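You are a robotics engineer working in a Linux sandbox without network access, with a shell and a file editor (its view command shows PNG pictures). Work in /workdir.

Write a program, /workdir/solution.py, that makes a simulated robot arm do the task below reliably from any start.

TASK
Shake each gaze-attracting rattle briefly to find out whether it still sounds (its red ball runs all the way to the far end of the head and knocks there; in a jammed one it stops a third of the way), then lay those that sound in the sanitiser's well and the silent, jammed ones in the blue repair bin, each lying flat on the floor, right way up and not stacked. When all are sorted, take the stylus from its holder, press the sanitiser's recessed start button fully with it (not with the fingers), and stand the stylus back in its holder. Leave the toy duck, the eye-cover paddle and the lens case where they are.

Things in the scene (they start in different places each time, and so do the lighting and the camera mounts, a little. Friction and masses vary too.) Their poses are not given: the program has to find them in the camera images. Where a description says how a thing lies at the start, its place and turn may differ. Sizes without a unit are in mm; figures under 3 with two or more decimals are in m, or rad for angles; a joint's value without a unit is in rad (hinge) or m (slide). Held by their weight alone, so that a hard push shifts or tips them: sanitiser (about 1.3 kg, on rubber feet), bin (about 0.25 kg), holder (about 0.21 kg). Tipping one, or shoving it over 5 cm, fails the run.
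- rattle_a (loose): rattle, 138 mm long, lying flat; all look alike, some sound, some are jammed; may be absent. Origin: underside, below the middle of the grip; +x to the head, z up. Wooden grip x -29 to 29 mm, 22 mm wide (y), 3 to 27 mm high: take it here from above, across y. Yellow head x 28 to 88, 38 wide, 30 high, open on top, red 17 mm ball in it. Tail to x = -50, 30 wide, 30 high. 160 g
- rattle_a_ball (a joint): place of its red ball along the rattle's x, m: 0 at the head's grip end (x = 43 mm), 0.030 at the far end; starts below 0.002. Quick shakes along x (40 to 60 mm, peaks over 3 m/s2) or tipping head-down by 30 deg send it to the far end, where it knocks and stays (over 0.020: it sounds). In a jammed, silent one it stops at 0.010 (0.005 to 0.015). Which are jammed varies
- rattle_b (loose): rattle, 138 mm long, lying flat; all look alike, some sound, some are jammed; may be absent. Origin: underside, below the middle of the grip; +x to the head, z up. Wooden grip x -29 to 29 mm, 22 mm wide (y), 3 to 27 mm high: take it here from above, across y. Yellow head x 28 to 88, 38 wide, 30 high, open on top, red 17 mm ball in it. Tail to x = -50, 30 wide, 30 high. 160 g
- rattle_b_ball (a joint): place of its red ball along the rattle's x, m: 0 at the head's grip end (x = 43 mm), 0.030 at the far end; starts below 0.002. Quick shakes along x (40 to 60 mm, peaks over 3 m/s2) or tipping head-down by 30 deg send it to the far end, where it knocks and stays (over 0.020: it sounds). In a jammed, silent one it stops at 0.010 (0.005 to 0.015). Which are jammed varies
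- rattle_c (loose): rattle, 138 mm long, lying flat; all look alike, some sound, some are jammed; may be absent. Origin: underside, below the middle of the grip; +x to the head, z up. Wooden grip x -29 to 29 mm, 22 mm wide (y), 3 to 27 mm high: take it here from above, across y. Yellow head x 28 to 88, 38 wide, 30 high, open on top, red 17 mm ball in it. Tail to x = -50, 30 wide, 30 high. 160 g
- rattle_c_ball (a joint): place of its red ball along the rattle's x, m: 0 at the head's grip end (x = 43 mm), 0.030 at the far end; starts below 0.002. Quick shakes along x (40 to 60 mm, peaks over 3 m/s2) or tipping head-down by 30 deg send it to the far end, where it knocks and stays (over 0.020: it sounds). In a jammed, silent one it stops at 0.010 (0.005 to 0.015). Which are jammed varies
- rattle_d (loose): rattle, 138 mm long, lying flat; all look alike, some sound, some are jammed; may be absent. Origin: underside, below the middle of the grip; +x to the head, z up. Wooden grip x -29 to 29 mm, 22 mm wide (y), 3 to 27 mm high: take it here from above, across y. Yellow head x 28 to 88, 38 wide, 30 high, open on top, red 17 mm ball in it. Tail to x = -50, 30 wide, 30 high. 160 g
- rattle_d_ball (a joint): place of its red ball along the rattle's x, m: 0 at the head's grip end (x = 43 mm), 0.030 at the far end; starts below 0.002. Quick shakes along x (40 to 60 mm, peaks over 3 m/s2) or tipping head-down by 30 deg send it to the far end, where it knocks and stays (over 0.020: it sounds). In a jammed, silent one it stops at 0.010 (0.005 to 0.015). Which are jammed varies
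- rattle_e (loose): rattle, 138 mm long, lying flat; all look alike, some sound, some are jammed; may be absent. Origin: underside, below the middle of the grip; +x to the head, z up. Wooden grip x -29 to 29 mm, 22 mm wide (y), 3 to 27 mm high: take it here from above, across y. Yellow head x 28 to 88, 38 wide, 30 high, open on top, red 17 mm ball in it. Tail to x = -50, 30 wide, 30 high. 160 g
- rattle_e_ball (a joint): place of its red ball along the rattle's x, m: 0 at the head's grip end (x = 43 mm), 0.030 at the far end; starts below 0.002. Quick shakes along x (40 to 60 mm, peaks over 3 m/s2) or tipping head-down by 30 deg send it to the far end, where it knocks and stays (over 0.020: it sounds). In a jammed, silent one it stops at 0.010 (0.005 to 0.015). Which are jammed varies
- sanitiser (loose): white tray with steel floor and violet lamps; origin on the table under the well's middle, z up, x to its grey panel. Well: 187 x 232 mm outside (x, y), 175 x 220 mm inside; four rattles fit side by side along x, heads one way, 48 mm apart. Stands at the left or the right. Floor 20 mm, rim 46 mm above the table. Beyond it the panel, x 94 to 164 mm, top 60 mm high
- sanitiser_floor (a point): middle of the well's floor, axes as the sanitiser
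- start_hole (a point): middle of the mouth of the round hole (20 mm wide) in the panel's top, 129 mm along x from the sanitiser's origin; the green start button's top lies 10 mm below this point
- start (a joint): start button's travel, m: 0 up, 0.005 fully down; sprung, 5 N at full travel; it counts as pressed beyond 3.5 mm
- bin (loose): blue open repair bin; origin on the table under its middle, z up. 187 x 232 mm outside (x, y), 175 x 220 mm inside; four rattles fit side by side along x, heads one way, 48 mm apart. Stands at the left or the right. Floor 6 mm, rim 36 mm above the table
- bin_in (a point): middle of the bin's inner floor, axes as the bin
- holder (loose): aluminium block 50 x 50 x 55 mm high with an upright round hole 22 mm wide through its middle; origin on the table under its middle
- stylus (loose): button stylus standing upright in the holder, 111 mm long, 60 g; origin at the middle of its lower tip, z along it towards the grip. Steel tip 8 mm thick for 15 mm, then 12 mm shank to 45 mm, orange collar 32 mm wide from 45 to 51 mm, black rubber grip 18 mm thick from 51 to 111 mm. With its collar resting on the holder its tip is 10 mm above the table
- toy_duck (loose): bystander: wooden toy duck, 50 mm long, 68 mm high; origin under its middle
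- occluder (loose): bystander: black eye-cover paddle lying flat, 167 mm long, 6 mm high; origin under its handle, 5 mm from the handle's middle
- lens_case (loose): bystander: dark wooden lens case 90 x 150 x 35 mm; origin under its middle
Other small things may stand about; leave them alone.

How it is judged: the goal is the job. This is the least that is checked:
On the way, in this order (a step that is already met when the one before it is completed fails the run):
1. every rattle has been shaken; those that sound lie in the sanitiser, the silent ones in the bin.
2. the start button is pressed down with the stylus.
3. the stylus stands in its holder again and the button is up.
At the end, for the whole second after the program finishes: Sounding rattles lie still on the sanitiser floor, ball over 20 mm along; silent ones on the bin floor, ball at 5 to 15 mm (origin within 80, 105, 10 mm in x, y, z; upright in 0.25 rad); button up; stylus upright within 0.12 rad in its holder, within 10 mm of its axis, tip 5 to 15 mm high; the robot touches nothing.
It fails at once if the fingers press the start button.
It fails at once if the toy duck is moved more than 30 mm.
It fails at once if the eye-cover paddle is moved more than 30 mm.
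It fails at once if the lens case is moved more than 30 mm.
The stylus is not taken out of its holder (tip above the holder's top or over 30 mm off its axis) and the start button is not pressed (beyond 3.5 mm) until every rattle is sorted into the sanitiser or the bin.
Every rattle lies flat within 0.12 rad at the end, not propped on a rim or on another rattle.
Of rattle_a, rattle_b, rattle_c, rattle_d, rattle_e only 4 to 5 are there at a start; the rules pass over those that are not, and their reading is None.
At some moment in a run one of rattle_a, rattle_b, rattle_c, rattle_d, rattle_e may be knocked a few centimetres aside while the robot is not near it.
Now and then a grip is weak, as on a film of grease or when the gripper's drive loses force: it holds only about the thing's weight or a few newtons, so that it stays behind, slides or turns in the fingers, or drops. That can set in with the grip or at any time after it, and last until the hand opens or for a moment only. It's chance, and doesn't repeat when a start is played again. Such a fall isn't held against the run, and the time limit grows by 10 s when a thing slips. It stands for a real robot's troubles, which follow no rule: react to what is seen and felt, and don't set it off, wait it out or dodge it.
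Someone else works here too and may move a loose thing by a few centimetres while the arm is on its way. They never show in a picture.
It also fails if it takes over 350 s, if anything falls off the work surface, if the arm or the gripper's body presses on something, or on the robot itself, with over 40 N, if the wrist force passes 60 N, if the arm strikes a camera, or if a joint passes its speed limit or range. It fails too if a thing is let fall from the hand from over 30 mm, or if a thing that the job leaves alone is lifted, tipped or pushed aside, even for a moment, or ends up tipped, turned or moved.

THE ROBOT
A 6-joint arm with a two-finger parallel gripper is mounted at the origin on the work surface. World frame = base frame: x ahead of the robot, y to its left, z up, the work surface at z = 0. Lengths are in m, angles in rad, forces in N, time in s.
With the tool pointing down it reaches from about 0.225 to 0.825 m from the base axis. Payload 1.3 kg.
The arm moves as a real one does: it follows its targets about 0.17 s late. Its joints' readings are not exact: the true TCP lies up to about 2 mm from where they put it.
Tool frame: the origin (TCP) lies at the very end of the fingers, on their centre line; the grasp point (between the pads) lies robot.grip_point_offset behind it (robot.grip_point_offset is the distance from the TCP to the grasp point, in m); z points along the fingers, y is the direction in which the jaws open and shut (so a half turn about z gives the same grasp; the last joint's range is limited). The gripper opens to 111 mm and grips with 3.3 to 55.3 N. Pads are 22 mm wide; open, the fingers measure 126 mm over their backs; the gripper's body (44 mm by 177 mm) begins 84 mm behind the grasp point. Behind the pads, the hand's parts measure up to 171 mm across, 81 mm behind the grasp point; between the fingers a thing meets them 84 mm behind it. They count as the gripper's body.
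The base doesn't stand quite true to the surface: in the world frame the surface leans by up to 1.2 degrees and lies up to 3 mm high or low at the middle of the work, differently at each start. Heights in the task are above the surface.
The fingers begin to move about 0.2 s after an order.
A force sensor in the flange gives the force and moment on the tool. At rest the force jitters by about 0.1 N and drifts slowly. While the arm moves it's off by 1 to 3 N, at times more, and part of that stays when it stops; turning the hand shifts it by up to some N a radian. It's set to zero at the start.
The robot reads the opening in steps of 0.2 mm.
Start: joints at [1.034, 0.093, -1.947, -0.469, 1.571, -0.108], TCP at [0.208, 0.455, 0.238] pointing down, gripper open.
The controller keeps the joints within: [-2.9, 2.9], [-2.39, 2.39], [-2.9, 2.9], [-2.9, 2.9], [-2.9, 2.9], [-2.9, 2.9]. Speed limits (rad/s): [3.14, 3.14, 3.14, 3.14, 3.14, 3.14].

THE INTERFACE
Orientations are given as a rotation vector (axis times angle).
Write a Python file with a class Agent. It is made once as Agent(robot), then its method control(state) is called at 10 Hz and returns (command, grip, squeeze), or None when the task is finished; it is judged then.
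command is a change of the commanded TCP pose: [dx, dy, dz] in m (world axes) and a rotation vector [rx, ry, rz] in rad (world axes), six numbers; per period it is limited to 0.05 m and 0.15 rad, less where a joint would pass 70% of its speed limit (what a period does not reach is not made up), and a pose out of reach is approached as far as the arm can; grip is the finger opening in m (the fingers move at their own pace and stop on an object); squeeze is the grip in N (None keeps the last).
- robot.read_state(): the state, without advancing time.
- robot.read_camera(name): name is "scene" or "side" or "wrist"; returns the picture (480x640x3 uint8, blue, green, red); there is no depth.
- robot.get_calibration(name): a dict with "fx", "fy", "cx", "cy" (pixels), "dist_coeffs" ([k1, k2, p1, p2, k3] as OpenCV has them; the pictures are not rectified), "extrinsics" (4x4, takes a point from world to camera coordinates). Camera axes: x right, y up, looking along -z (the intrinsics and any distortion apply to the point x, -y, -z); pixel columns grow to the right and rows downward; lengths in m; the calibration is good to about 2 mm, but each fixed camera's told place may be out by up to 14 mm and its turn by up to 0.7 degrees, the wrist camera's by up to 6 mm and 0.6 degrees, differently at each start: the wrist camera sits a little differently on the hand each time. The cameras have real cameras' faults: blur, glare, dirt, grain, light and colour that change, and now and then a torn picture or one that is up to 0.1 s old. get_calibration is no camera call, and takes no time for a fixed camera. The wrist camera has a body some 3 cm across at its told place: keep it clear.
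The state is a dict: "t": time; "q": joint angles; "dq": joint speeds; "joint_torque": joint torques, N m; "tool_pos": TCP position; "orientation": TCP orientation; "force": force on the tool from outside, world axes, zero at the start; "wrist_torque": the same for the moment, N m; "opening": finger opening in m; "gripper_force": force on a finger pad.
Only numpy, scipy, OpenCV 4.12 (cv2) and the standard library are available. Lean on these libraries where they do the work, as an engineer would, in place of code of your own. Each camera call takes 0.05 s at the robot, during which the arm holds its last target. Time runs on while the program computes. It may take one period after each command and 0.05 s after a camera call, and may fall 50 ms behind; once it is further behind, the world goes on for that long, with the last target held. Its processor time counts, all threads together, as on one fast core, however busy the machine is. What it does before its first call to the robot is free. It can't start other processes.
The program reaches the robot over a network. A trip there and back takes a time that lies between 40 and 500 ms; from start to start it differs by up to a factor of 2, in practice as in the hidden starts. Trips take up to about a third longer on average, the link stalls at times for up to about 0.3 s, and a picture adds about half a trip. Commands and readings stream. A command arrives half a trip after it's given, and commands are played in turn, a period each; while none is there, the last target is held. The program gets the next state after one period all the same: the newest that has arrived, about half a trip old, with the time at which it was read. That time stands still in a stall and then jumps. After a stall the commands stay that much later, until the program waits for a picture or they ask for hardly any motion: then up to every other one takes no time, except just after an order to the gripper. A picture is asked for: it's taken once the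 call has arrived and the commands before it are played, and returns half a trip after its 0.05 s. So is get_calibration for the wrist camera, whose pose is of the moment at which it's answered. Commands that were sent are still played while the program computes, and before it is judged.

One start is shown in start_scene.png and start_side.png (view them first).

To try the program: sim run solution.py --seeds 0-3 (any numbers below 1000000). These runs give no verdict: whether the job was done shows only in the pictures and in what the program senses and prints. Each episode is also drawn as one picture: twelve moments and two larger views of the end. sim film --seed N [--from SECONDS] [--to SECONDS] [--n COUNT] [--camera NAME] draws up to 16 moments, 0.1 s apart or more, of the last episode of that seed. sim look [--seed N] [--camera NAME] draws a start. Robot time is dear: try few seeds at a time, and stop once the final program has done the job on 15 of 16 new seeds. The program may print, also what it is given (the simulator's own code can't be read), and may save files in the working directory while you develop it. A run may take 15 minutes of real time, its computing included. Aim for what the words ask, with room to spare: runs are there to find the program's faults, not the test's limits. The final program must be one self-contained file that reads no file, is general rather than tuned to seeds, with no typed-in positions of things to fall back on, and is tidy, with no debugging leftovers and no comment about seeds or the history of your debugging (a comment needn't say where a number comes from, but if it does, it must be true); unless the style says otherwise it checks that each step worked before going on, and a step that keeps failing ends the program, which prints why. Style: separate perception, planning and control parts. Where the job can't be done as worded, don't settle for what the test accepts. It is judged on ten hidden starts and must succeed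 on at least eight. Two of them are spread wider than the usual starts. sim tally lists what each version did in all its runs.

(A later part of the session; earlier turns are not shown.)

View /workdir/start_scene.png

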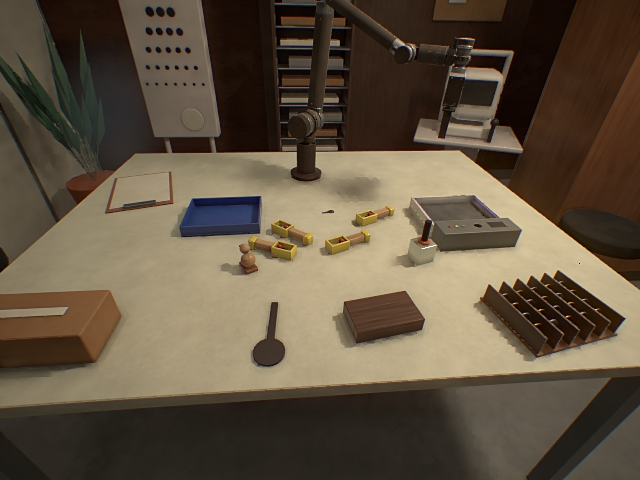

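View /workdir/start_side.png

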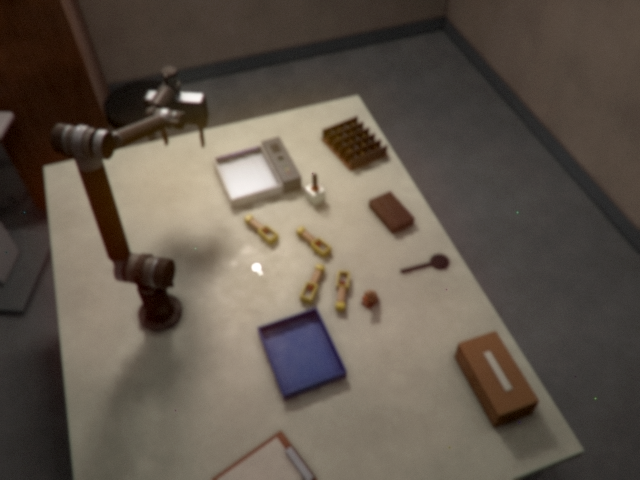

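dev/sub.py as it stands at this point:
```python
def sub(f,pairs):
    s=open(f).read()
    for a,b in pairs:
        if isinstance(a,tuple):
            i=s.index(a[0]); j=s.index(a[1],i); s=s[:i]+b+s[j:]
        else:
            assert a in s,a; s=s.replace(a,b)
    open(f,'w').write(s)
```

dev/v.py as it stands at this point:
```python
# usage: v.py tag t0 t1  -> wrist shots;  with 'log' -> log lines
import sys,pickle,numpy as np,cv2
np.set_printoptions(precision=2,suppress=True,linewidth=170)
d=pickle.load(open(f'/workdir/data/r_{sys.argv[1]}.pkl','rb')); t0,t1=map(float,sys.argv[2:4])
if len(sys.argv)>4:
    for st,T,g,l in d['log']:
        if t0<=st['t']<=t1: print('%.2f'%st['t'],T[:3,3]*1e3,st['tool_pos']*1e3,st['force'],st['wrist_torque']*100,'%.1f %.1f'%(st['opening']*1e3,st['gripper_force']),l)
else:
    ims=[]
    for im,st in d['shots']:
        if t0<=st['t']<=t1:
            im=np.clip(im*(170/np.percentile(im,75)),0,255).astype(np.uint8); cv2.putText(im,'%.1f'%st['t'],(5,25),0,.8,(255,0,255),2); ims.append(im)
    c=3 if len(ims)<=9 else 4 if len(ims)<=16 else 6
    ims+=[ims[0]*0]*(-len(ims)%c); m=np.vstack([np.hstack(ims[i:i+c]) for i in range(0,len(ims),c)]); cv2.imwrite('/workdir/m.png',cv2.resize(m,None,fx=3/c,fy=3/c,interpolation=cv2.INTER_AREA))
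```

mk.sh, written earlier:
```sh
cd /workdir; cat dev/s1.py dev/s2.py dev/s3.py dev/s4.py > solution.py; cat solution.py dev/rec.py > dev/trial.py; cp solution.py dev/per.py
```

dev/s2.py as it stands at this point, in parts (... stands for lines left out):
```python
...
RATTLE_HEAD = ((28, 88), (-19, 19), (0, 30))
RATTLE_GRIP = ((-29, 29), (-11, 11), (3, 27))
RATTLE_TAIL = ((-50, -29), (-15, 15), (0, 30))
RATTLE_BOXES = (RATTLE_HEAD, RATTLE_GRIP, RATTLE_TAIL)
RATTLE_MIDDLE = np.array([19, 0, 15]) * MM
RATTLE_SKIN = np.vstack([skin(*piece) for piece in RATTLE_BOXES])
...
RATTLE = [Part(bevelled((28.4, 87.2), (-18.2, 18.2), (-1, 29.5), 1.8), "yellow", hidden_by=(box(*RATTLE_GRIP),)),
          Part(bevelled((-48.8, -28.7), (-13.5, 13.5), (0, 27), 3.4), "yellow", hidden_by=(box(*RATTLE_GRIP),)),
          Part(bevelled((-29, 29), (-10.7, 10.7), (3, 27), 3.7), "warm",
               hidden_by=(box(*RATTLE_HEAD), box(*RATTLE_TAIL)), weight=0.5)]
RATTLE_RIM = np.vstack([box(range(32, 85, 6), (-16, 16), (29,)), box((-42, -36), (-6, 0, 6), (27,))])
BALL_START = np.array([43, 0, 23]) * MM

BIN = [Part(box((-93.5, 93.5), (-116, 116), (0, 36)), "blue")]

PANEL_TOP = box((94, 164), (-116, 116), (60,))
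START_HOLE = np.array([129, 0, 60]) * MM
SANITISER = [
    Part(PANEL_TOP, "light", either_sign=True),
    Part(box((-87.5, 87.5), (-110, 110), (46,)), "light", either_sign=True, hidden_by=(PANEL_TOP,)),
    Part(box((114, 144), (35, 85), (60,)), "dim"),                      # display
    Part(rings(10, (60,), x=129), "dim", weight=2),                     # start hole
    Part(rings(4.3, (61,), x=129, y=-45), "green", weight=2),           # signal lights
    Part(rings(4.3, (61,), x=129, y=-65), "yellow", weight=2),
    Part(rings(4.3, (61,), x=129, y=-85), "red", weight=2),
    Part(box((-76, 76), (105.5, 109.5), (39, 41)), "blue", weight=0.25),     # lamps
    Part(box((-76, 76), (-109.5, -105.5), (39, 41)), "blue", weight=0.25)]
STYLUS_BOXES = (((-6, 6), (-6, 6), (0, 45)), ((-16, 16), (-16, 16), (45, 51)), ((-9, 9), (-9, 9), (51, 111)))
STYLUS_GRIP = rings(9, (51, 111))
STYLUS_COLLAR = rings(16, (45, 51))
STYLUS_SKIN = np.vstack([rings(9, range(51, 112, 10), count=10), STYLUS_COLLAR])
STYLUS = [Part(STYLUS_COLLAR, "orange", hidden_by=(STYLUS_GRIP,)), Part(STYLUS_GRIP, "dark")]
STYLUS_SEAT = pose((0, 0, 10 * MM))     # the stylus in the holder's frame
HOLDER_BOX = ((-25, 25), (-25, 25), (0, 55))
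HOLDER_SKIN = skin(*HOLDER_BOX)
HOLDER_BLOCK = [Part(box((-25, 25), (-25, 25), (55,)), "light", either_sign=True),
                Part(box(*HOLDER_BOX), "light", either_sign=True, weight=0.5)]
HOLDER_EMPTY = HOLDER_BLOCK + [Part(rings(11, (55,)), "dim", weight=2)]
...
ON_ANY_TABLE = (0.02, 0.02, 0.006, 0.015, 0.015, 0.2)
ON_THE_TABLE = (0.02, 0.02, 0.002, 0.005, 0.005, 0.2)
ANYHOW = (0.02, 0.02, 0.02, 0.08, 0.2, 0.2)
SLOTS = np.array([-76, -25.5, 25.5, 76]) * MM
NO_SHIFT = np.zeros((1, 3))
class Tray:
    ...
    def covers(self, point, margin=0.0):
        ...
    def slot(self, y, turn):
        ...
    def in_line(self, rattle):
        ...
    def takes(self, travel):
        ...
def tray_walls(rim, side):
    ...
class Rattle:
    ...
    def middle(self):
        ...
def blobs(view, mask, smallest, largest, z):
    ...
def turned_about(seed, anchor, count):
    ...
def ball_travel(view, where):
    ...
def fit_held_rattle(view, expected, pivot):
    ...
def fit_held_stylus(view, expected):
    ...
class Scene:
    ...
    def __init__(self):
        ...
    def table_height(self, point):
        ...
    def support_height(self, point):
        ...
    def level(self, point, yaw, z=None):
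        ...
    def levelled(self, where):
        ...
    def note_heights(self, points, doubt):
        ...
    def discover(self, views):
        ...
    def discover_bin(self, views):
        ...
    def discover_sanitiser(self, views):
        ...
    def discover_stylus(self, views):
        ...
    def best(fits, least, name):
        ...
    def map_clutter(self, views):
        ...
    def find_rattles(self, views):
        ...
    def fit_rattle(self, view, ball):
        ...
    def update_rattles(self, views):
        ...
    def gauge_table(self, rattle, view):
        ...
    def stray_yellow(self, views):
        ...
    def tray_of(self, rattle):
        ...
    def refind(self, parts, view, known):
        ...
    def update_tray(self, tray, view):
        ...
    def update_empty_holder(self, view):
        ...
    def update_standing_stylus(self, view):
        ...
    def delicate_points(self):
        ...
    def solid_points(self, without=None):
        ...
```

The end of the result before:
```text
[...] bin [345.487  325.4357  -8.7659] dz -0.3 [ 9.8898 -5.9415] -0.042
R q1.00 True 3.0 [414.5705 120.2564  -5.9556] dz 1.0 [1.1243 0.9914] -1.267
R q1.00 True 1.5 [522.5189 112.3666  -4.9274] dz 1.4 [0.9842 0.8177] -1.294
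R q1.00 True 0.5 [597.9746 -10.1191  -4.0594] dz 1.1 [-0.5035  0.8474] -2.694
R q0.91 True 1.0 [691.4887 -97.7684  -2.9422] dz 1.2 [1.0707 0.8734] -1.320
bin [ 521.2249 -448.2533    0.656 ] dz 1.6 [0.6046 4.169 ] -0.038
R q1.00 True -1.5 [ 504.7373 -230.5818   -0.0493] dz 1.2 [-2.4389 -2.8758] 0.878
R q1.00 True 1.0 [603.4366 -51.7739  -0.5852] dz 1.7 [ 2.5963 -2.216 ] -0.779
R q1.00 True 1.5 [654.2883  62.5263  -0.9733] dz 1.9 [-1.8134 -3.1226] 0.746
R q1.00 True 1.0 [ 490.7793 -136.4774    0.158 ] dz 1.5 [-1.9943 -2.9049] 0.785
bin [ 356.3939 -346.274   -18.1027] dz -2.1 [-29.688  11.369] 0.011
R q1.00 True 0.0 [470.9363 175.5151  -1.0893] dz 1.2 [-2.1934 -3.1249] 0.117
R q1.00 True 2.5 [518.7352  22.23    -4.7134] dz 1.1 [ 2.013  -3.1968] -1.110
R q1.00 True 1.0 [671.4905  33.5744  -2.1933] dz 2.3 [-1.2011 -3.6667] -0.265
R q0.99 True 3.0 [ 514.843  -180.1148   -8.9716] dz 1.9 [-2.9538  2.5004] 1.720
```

```bash
cd /workdir; python3 - <<'E'
import sys; sys.path.insert(0,'dev')
from sub import sub
sub('dev/s2.py',[('BIN = [Part(box((-93.5, 93.5), (-116, 116), (0, 36)), "blue")]','BIN = [Part(box((-92.7, 92.7), (-115.2, 115.2), (0, 36)), "blue")]')])
E
sh dev/mk.sh; sim run dev/trial.py --seeds 5-10 > out.txt; grep -v -E 'DBG (hover|held.*False|tray seen True|aim True)' out.txt | cut -c1-230
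```

```text
seed 5: ran (196.86 s, 7.69 s of it while the program computed)
  peaks (forces smoothed over 0.04 s; joint_speed as a share of its limit): {'wrist_N': 12.77, 'joint_speed': 0.4}; upsets: ['rattle_d knocked at 75.9 s']
  printed:
    tag 70328
      17.3 s  found 4 rattles
      32.6 s  ball at 31 mm: this one goes into the sanitiser
      43.2 s  DBG touched True at 2.5
      61.4 s  ball at 10 mm: this one goes into the bin
      71.6 s  DBG touched True at 0.9
      88.0 s  ball at 31 mm: this one goes into the sanitiser
     101.3 s  DBG touched True at 3.4
     124.2 s  ball at 10 mm: this one goes into the bin
     135.0 s  DBG touched True at 0.8
     161.3 s  all 4 rattles are sorted
     171.2 s  DBG stylus slide 0.9 [-0.    0.05 57.67] q 1.00 18
     174.2 s  DBG stylus slide -1.5 [-0.    0.05 57.67] q 0.89 19
     178.9 s  DBG reached 14.1 True
     178.9 s  start button pressed
     183.2 s  DBG stylus slide 0.8 [-0.    0.05 57.67] q 1.00 18
     190.7 s  DBG reached 44.9 True
     194.2 s  DBG [ 1.78 -1.82 10.25]
     195.4 s  done
seed 6: stopped at 352.11 s: the program stopped with an error, or used up its computing time (352.11 s, 14.33 s of it while the program computed)
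  peaks (forces smoothed over 0.04 s; joint_speed as a share of its limit): {'wrist_N': 14.49, 'joint_speed': 0.4}; upsets: ['rattle_a knocked at 43.7 s']
  printed:
    Traceback (most recent call last):
      File "/workdir/dev/trial.py", line 1624, in control
        if c is None: _pk.dump(dict(log=s.log,shots=s.rr.shots,cal=s.rr.cal,mount=s.job.camera.mount,plane=s.job.scene.plane),open(f'/workdir/data/r_{s.tag}.pkl','wb'))
                      ~~~~~~~~^^^^^^^^^^^^^^^^^^^^^^^^^^^^^^^^^^^^^^^^^^^^^^^^^^^^^^^^^^^^^^^^^^^^^^^^^^^^^^^^^^^^^^^^^^^^^^^^^^^^^^^^^^^^^^^^^^^^^^^^^^^^^^^^^^^^^^^^^^
    OSError: [Errno 27] File too large
    tag 26615
      15.2 s  found 5 rattles
      29.8 s  ball at 30 mm: this one goes into the sanitiser
      39.6 s  DBG touched True at 1.7
      57.2 s  ball at 30 mm: this one goes into the sanitiser
      69.5 s  DBG touched True at 1.4
      86.8 s  ball at 30 mm: this one goes into the sanitiser
      97.9 s  DBG touched True at 4.4
     110.7 s  sorting a rattle: it slipped out of the fingers
     125.0 s  sorting a rattle: it slipped out of the fingers
     138.9 s  ball at 30 mm: this one goes into the sanitiser
     138.9 s  sorting a rattle: there is no room in the sanitiser as it is
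     142.7 s  DBG touched True at -0.1
     159.5 s  ball at 30 mm: this one goes into the sanitiser
     168.5 s  DBG touched True at 4.1
     184.8 s  ball at 30 mm: this one goes into the sanitiser
     197.3 s  DBG touched True at 2.5
     215.4 s  ball at 10 mm: this one goes into the bin
     224.1 s  DBG touched True at 1.6
     246.4 s  all 5 rattles are sorted
     257.0 s  DBG stylus slide -1.2 [ 0.   -0.34 58.74] q 1.00 21
     262.2 s  DBG stylus slide -1.8 [ 0.   -0.34 58.74] q 0.95 21
     266.9 s  DBG reached 13.3 True
     266.9 s  start button pressed
     273.3 s  DBG stylus slide -1.6 [ 0.   -0.34 58.74] q 0.95 21
     275.8 s  DBG stylus slide -1.8 [ 0.   -0.34 58.74] q 1.00 21
     277.6 s  DBG stylus slide -1.8 [ 0.   -0.34 58.74] q 0.95 21
     282.6 s  DBG reached 19.5 True
     288.4 s  DBG reached 19.6 True
     294.0 s  DBG reached 19.3 True
     299.8 s  DBG reached 19.7 True
     305.9 s  DBG reached 19.3 True
     306.8 s  using the stylus: the tip stopped 19 mm down the hole
     309.2 s  DBG stylus slide -2.0 [ 0.   -0.34 58.74] q 1.00 21
     314.3 s  DBG reached 19.2 True
     320.1 s  DBG reached 19.3 True
     325.8 s  DBG reached 19.1 True
     331.5 s  DBG reached 19.4 True
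     337.4 s  DBG reached 19.0 True
     338.3 s  using the stylus: the tip stopped 19 mm down the hole
     340.7 s  DBG stylus slide -1.7 [ 0.   -0.34 58.74] q 1.00 21
     345.8 s  DBG reached 18.7 True
     351.6 s  DBG reached 18.9 True
seed 7: ran (223.37 s, 12.49 s of it while the program computed)
  peaks (forces smoothed over 0.04 s; joint_speed as a share of its limit): {'wrist_N': 8.99, 'joint_speed': 0.41}; upsets: ['rattle_c knocked at 47.3 s']
  printed:
    tag 95712
      16.2 s  found 5 rattles
      31.7 s  ball at 30 mm: this one goes into the sanitiser
      43.4 s  DBG touched True at 3.6
      57.7 s  ball at 30 mm: this one goes into the sanitiser
      66.7 s  DBG touched True at 23.0
      67.4 s  sorting a rattle: it met something on the way down
      72.1 s  DBG touched True at -1.7
      86.3 s  ball at 30 mm: this one goes into the sanitiser
      95.7 s  DBG touched True at 2.2
     109.7 s  ball at 31 mm: this one goes into the sanitiser
     121.3 s  DBG touched True at 0.1
     135.6 s  ball at 30 mm: this one goes into the sanitiser
     135.6 s  sorting a rattle: there is no room in the sanitiser as it is
     138.8 s  DBG touched True at 0.4
     157.4 s  ball at 30 mm: this one goes into the sanitiser
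     164.7 s  DBG touched True at 5.3
     181.9 s  ball at 10 mm: this one goes into the bin
     189.7 s  DBG touched True at 1.4
     205.2 s  ball at 30 mm: this one goes into the sanitiser
     210.9 s  DBG held [ 0.36 -0.66 12.92] -0.17 q0.61 True
     216.1 s  DBG touched True at 23.3
     216.8 s  sorting a rattle: it met something on the way down
     221.3 s  DBG touched True at 18.1
     222.0 s  giving up: the rattle cannot be put down: it met something on the way down
seed 8: ran (214.33 s, 9.57 s of it while the program computed)
  peaks (forces smoothed over 0.04 s; joint_speed as a share of its limit): {'wrist_N': 9.39, 'joint_speed': 0.66}; upsets: ['rattle_d knocked at 17.2 s', 'rattle_a was moved 16 mm at 17.6 s']
  printed:
    tag 49469
      12.7 s  found 5 rattles
      27.8 s  ball at 11 mm: this one goes into the bin
      35.7 s  DBG touched True at 1.5
      51.7 s  ball at 10 mm: this one goes into the bin
      60.6 s  DBG touched True at 0.3
      71.8 s  sorting a rattle: it slipped out of the fingers
      93.3 s  ball at 11 mm: this one goes into the bin
     107.0 s  DBG touched True at 0.9
     122.5 s  ball at 30 mm: this one goes into the sanitiser
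     130.2 s  DBG touched True at 3.4
     144.8 s  ball at 30 mm: this one goes into the sanitiser
     156.6 s  DBG touched True at 3.1
     179.3 s  all 5 rattles are sorted
     188.2 s  DBG stylus slide -0.8 [-0.    0.27 60.  ] q 1.00 21
     191.6 s  DBG stylus slide -1.7 [-0.    0.27 60.  ] q 1.00 21
     196.8 s  DBG reached 14.4 True
     196.8 s  start button pressed
     201.4 s  DBG stylus slide -0.5 [-0.    0.27 60.  ] q 1.00 21
     208.8 s  DBG reached 44.5 True
     211.9 s  DBG [ 1.48  1.36 10.54]
     212.9 s  done
seed 9: ran (218.17 s, 10.88 s of it while the program computed)
  peaks (forces smoothed over 0.04 s; joint_speed as a share of its limit): {'wrist_N': 10.42, 'joint_speed': 0.4}; upsets: ['rattle_a was moved 22 mm at 18.4 s', 'rattle_e knocked at 65.2 s']
  printed:
    tag 76705
      13.1 s  found 5 rattles
      26.5 s  ball at 30 mm: this one goes into the sanitiser
      35.1 s  DBG touched True at 2.7
      52.0 s  ball at 10 mm: this one goes into the bin
      61.3 s  DBG touched True at 2.3
      75.7 s  ball at 30 mm: this one goes into the sanitiser
      86.7 s  DBG touched True at 1.1
      97.7 s  turning a rattle round so that the camera can see into its head
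     103.2 s  DBG touched True at -0.4
     119.2 s  ball at 30 mm: this one goes into the sanitiser
     130.7 s  DBG touched True at 5.6
     146.2 s  ball at 30 mm: this one goes into the sanitiser
     158.8 s  DBG touched True at 1.7
     183.5 s  all 5 rattles are sorted
     193.6 s  DBG stylus slide -1.4 [ 0.   -0.59 58.07] q 1.00 20
     196.3 s  DBG stylus slide -2.9 [ 0.   -0.59 58.07] q 0.95 21
     201.0 s  DBG reached 13.5 True
     201.0 s  start button pressed
     205.3 s  DBG stylus slide -1.4 [ 0.   -0.59 58.07] q 1.00 20
     212.7 s  DBG reached 43.5 True
     215.8 s  DBG [ 2.02  0.73 11.49]
     216.8 s  done
seed 10: stopped at 300.64 s: the program stopped with an error, or used up its computing time (300.64 s, 15.48 s of it while the program computed)
  peaks (forces smoothed over 0.04 s; joint_speed as a share of its limit): {'wrist_N': 12.1, 'joint_speed': 0.41}; upsets: ['rattle_c knocked at 17.9 s']
  printed:
    Traceback (most recent call last):
      File "/workdir/dev/trial.py", line 1624, in control
        if c is None: _pk.dump(dict(log=s.log,shots=s.rr.shots,cal=s.rr.cal,mount=s.job.camera.mount,plane=s.job.scene.plane),open(f'/workdir/data/r_{s.tag}.pkl','wb'))
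                      ~~~~~~~~^^^^^^^^^^^^^^^^^^^^^^^^^^^^^^^^^^^^^^^^^^^^^^^^^^^^^^^^^^^^^^^^^^^^^^^^^^^^^^^^^^^^^^^^^^^^^^^^^^^^^^^^^^^^^^^^^^^^^^^^^^^^^^^^^^^^^^^^^^
    OSError: [Errno 27] File too large
    tag 41713
      14.9 s  found 6 rattles
      25.7 s  turning a rattle round so that the camera can see into its head
      30.2 s  DBG touched True at 1.4
      47.6 s  ball at 30 mm: this one goes into the sanitiser
      56.2 s  DBG touched True at 2.9
      66.2 s  turning a rattle round so that the camera can see into its head
      68.2 s  sorting a rattle: it slipped out of the fingers
      86.4 s  ball at 12 mm: this one goes into the bin
      95.0 s  DBG touched True at 2.2
     105.1 s  turning a rattle round so that the camera can see into its head
     109.3 s  DBG touched True at 1.2
     123.5 s  ball at 30 mm: this one goes into the sanitiser
     134.5 s  DBG touched True at 3.7
     140.2 s  sorting a rattle: the rattle is not where it was
     165.4 s  ball at 12 mm: this one goes into the bin
     178.9 s  DBG touched True at 3.3
     196.4 s  ball at 30 mm: this one goes into the sanitiser
     209.7 s  DBG touched True at 11.8
     233.6 s  6 rattles seen, 1 unsorted, strays []
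     238.8 s  sorting a rattle: the rattle is not where it was
     262.7 s  all 5 rattles are sorted
     274.0 s  DBG stylus slide -1.7 [ 0.   -0.44 59.89] q 1.00 20
     278.2 s  DBG stylus slide -2.3 [ 0.   -0.44 59.89] q 0.95 20
     282.6 s  DBG reached 13.2 True
     282.6 s  start button pressed
     288.2 s  DBG stylus slide -1.2 [ 0.   -0.44 59.89] q 1.00 20
     296.4 s  DBG reached 45.1 True
     299.6 s  DBG [ 1.93 -0.93 10.03]
     300.6 s  done
seed 5 drawn, picture: /workdir/pics/film_18_5.png
seed 6 drawn, picture: /workdir/pics/film_18_6.png
seed 7 drawn, picture: /workdir/pics/film_18_7.png
seed 8 drawn, picture: /workdir/pics/film_18_8.png
seed 9 drawn, picture: /workdir/pics/film_18_9.png
seed 10 drawn, picture: /workdir/pics/film_18_10.png
6 run
```

```bash
cd /workdir; ls -la data/r_*; grep -A200 'seed 6: st' out.txt | grep -E '^ +(10[0-9]|11[0-9]|12[0-9]|27[0-9])\.' | head -20; echo; grep -A200 'seed 7: ran' out.txt | grep -E '^ +(5[0-9]|6[0-9]|19[0-9]|2[012][0-9])\.[0-9] s' | head -24;  python3 dev/v.py 49469 69.5 72.3 log; python3 dev/v.py 95712 57 68;cp m.png m2.png;  python3 dev/v.py 95712 190 222
```

View /workdir/m.png

View /workdir/m2.png

View /workdir/pics/film_18_6.png

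```text
-rw-r--r-- 1 agent agent 54685457 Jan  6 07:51 data/r_17280.pkl
-rw-r--r-- 1 agent agent 45336513 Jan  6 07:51 data/r_21112.pkl
-rw-r--r-- 1 agent agent 45239439 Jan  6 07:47 data/r_25163.pkl
-rw-r--r-- 1 agent agent 67108864 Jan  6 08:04 data/r_26615.pkl
-rw-r--r-- 1 agent agent 67108864 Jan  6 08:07 data/r_41713.pkl
-rw-r--r-- 1 agent agent 50957740 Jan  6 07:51 data/r_44072.pkl
-rw-r--r-- 1 agent agent 52935518 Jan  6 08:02 data/r_49469.pkl
-rw-r--r-- 1 agent agent 44531653 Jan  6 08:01 data/r_70328.pkl
-rw-r--r-- 1 agent agent 49261730 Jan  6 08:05 data/r_76705.pkl
-rw-r--r-- 1 agent agent 53772739 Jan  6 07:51 data/r_78071.pkl
-rw-r--r-- 1 agent agent 50227705 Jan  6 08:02 data/r_95712.pkl
     106.9 s  DBG hover [ 439.78 -188.43    1.13] True 0.92 2.2 [-9.21  2.31  0.35] [12.  0.  7.] 0.044
     110.7 s  sorting a rattle: it slipped out of the fingers
     121.0 s  DBG hover [ 583.6  -187.36   -0.9 ] True 0.97 -0.5 [-8.91  2.13  0.4 ] [12.  0.  7.] 0.044
     125.0 s  sorting a rattle: it slipped out of the fingers
     273.3 s  DBG stylus slide -1.6 [ 0.   -0.34 58.74] q 0.95 21
     273.3 s  DBG aim True [-60.16 -73.01   4.05]
     275.8 s  DBG stylus slide -1.8 [ 0.   -0.34 58.74] q 1.00 21
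     275.8 s  DBG aim True [-34.81 -23.88  -0.27]
     277.6 s  DBG stylus slide -1.8 [ 0.   -0.34 58.74] q 0.95 21
     277.6 s  DBG aim True [-1.26 -4.12  0.72]
     102.6 s  DBG hover [633.98 -66.24  -2.5 ] True 0.95 -1.5 [ 5.12 11.36 -2.79] [12.  0.  7.] 0.044
     109.7 s  DBG held [ 0.64 -0.31  2.41] -0.04 q0.80 False
     109.7 s  ball at 31 mm: this one goes into the sanitiser
     114.6 s  DBG held [ 1.06 -0.38  4.27] -0.01 q0.96 False
     114.6 s  DBG tray seen True slot moved 59.4
     117.1 s  DBG held [ 1.05 -0.27  5.42] -0.01 q0.98 False
     117.1 s  DBG tray seen True slot moved 4.7
     121.3 s  DBG touched True at 0.1
     128.4 s  DBG hover [629.19  58.2   -0.36] True 0.96 0.5 [ 7.32 11.69 -2.5 ] [12.  0.  7.] 0.044
     102.1 s  DBG held [ 0.71 -0.32  3.4 ] 0.02 q0.91 False

      50.7 s  DBG hover [ 443.15 -123.29   -4.16] True 0.97 -3.9 [ 0.79  7.16 -2.77] [12.  0.  7.] 0.044
      57.7 s  DBG held [ 0.82 -0.11 -1.75] -0.02 q0.99 False
      57.7 s  ball at 30 mm: this one goes into the sanitiser
      61.8 s  DBG held [ 1.49 -0.28  0.73] -0.01 q0.98 False
      61.8 s  DBG tray seen True slot moved 60.0
      63.9 s  DBG held [ 1.45 -0.45  1.34] -0.01 q0.88 False
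      63.9 s  DBG tray seen True slot moved 6.3
      66.7 s  DBG touched True at 23.0
      67.4 s  sorting a rattle: it met something on the way down
     197.1 s  DBG hover [615.93  31.84  -0.8 ] True 0.96 -0.1 [ 3.78 14.09 -1.81] [12.  0.  7.] 0.044
     205.2 s  DBG held [ 0.35 -0.1   2.23] -0.01 q0.98 False
     205.2 s  ball at 30 mm: this one goes into the sanitiser
     210.9 s  DBG held [ 0.36 -0.66 12.92] -0.17 q0.61 True
     210.9 s  DBG tray seen True slot moved 61.1
     213.5 s  DBG held [-0.94  0.53 -7.66] -0.04 q0.68 False
     213.5 s  DBG tray seen True slot moved 2.9
     216.1 s  DBG touched True at 23.3
     216.8 s  sorting a rattle: it met something on the way down
     221.3 s  DBG touched True at 18.1
     222.0 s  giving up: the rattle cannot be put down: it met something on the way down
      51.7 s  DBG held [-0.1   0.06  0.19] 0.01 q0.98 False
      51.7 s  ball at 10 mm: this one goes into the bin
      54.7 s  DBG held [0.42 0.24 0.54] -0.01 q0.95 False
      54.7 s  DBG tray seen True slot moved 60.1
69.54 [609.22   0.21   7.95] [609.02   0.62  20.75] [-0.99  8.44 -1.35] [-2.48  1.53 -4.73] 43.9 0.0 False
69.64 [609.22   0.21   5.53] [609.03   0.64  17.12] [-0.9   7.8  -0.83] [-2.05  1.39 -4.89] 43.9 0.0 False
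69.74 [609.22   0.21   4.32] [609.03   0.63  13.49] [-0.73  7.84 -1.01] [-1.86  2.41 -5.06] 43.9 0.0 False
69.84 [609.22   0.21   4.32] [608.96   0.64   9.91] [-1.02  8.79 -1.24] [-0.92  1.99 -4.81] 43.9 0.0 False
69.93 [609.22   0.21   4.32] [608.91   0.65   7.24] [-0.53  8.39 -0.49] [-1.84  2.32 -5.42] 43.9 0.0 False
70.04 [609.22   0.21   4.32] [608.91   0.64   5.3 ] [-0.57  8.36 -0.69] [-1.78  1.94 -5.28] 43.9 0.0 False
70.14 [609.22   0.21   4.32] [609.     0.62   4.69] [-0.57  8.67 -1.06] [-1.24  1.2  -5.32] 43.9 0.0 False
70.24 [609.22   0.21   4.32] [609.06   0.63   4.56] [-0.89  8.51 -0.75] [-1.57  1.48 -5.88] 43.9 0.0 False
70.33 [609.22   0.21   4.32] [609.08   0.62   4.51] [-0.55  8.46 -0.79] [-2.02  2.15 -5.8 ] 43.9 0.0 False
70.44 [609.22   0.21   4.32] [609.08   0.63   4.48] [-1.09  8.42 -0.81] [-2.03  2.23 -4.81] 43.7 0.0 False
70.51 [609.22   0.21   4.32] [609.07   0.62   4.46] [-0.88  8.23 -0.68] [-1.77  1.56 -5.14] 37.5 0.0 False
70.64 [609.22   0.21   4.32] [609.05   0.58   4.44] [-0.71  8.36 -0.51] [-2.74  2.95 -5.33] 21.9 45.0 False
70.74 [609.22   0.21   4.32] [609.06   0.57   4.44] [-0.71  8.69 -0.93] [-2.75  2.74 -5.32] 21.9 45.0 False
70.84 [609.22   0.21   5.79] [609.05   0.57   4.44] [-0.61  8.45 -0.98] [-2.34  2.77 -5.29] 21.9 14.2 True
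70.93 [609.22   0.21   8.74] [609.06   0.57   4.45] [-0.96  8.41 -1.33] [-2.51  3.08 -4.89] 22.1 3.6 True
71.04 [609.22   0.21  13.16] [609.06   0.57   4.45] [-0.82  8.17 -1.27] [-2.15  2.67 -5.42] 22.1 3.5 True
71.14 [609.22   0.21  17.58] [609.06   0.57   4.44] [-0.93  8.05 -0.79] [-2.05  3.07 -5.84] 22.1 3.5 True
71.24 [609.22   0.21  22.  ] [608.26   0.96   4.02] [-0.21  7.92 -0.3 ] [-1.46 -5.44 -5.18] 22.1 3.5 True
71.33 [609.22   0.21  24.95] [606.77   1.69   5.21] [ 0.29  8.43 -1.45] [-1.18  2.08 -6.01] 22.1 3.5 True
71.44 [609.22   0.21  26.43] [607.     1.61  11.23] [-0.03  8.24 -1.52] [-1.74 -0.15 -6.85] 22.1 3.5 True
71.54 [609.21   0.29  26.43] [606.87   1.72  16.52] [-1.03  8.64 -2.36] [-3.01 -0.28 -6.34] 21.9 3.5 True
71.64 [609.19   0.38  26.43] [606.69   1.84  20.65] [-0.34  8.41 -1.31] [ 0.99 -0.87 -6.18] 21.9 3.5 True
71.74 [609.18   0.46  26.43] [606.75   1.64  23.25] [-1.43  8.36 -2.16] [-2.11  2.18 -4.14] 21.9 3.5 True
71.84 [609.18   0.46  26.43] [609.43  -0.09  27.19] [0.32 8.12 0.72] [-4.35 -6.92 -5.94] 6.5 0.0 False
71.94 [609.18   0.46  26.43] [607.92  -0.48  25.76] [-1.35  7.78 -1.74] [-1.74  4.88 -4.98] 0.9 0.0 False
72.03 [609.18   0.46  26.43] [608.62   0.05  26.47] [-0.69  9.78 -1.29] [-2.36 -0.53 -5.54] 0.4 0.0 False
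72.14 [609.18   0.46  26.43] [608.8    0.41  26.66] [-1.    8.76  0.21] [-1.5  -0.94 -5.33] 0.7 0.0 False
72.23 [609.18   0.46  26.43] [608.19   0.6   25.93] [-1.07  8.82 -1.55] [-2.48  4.62 -5.  ] 10.3 0.0 False
```

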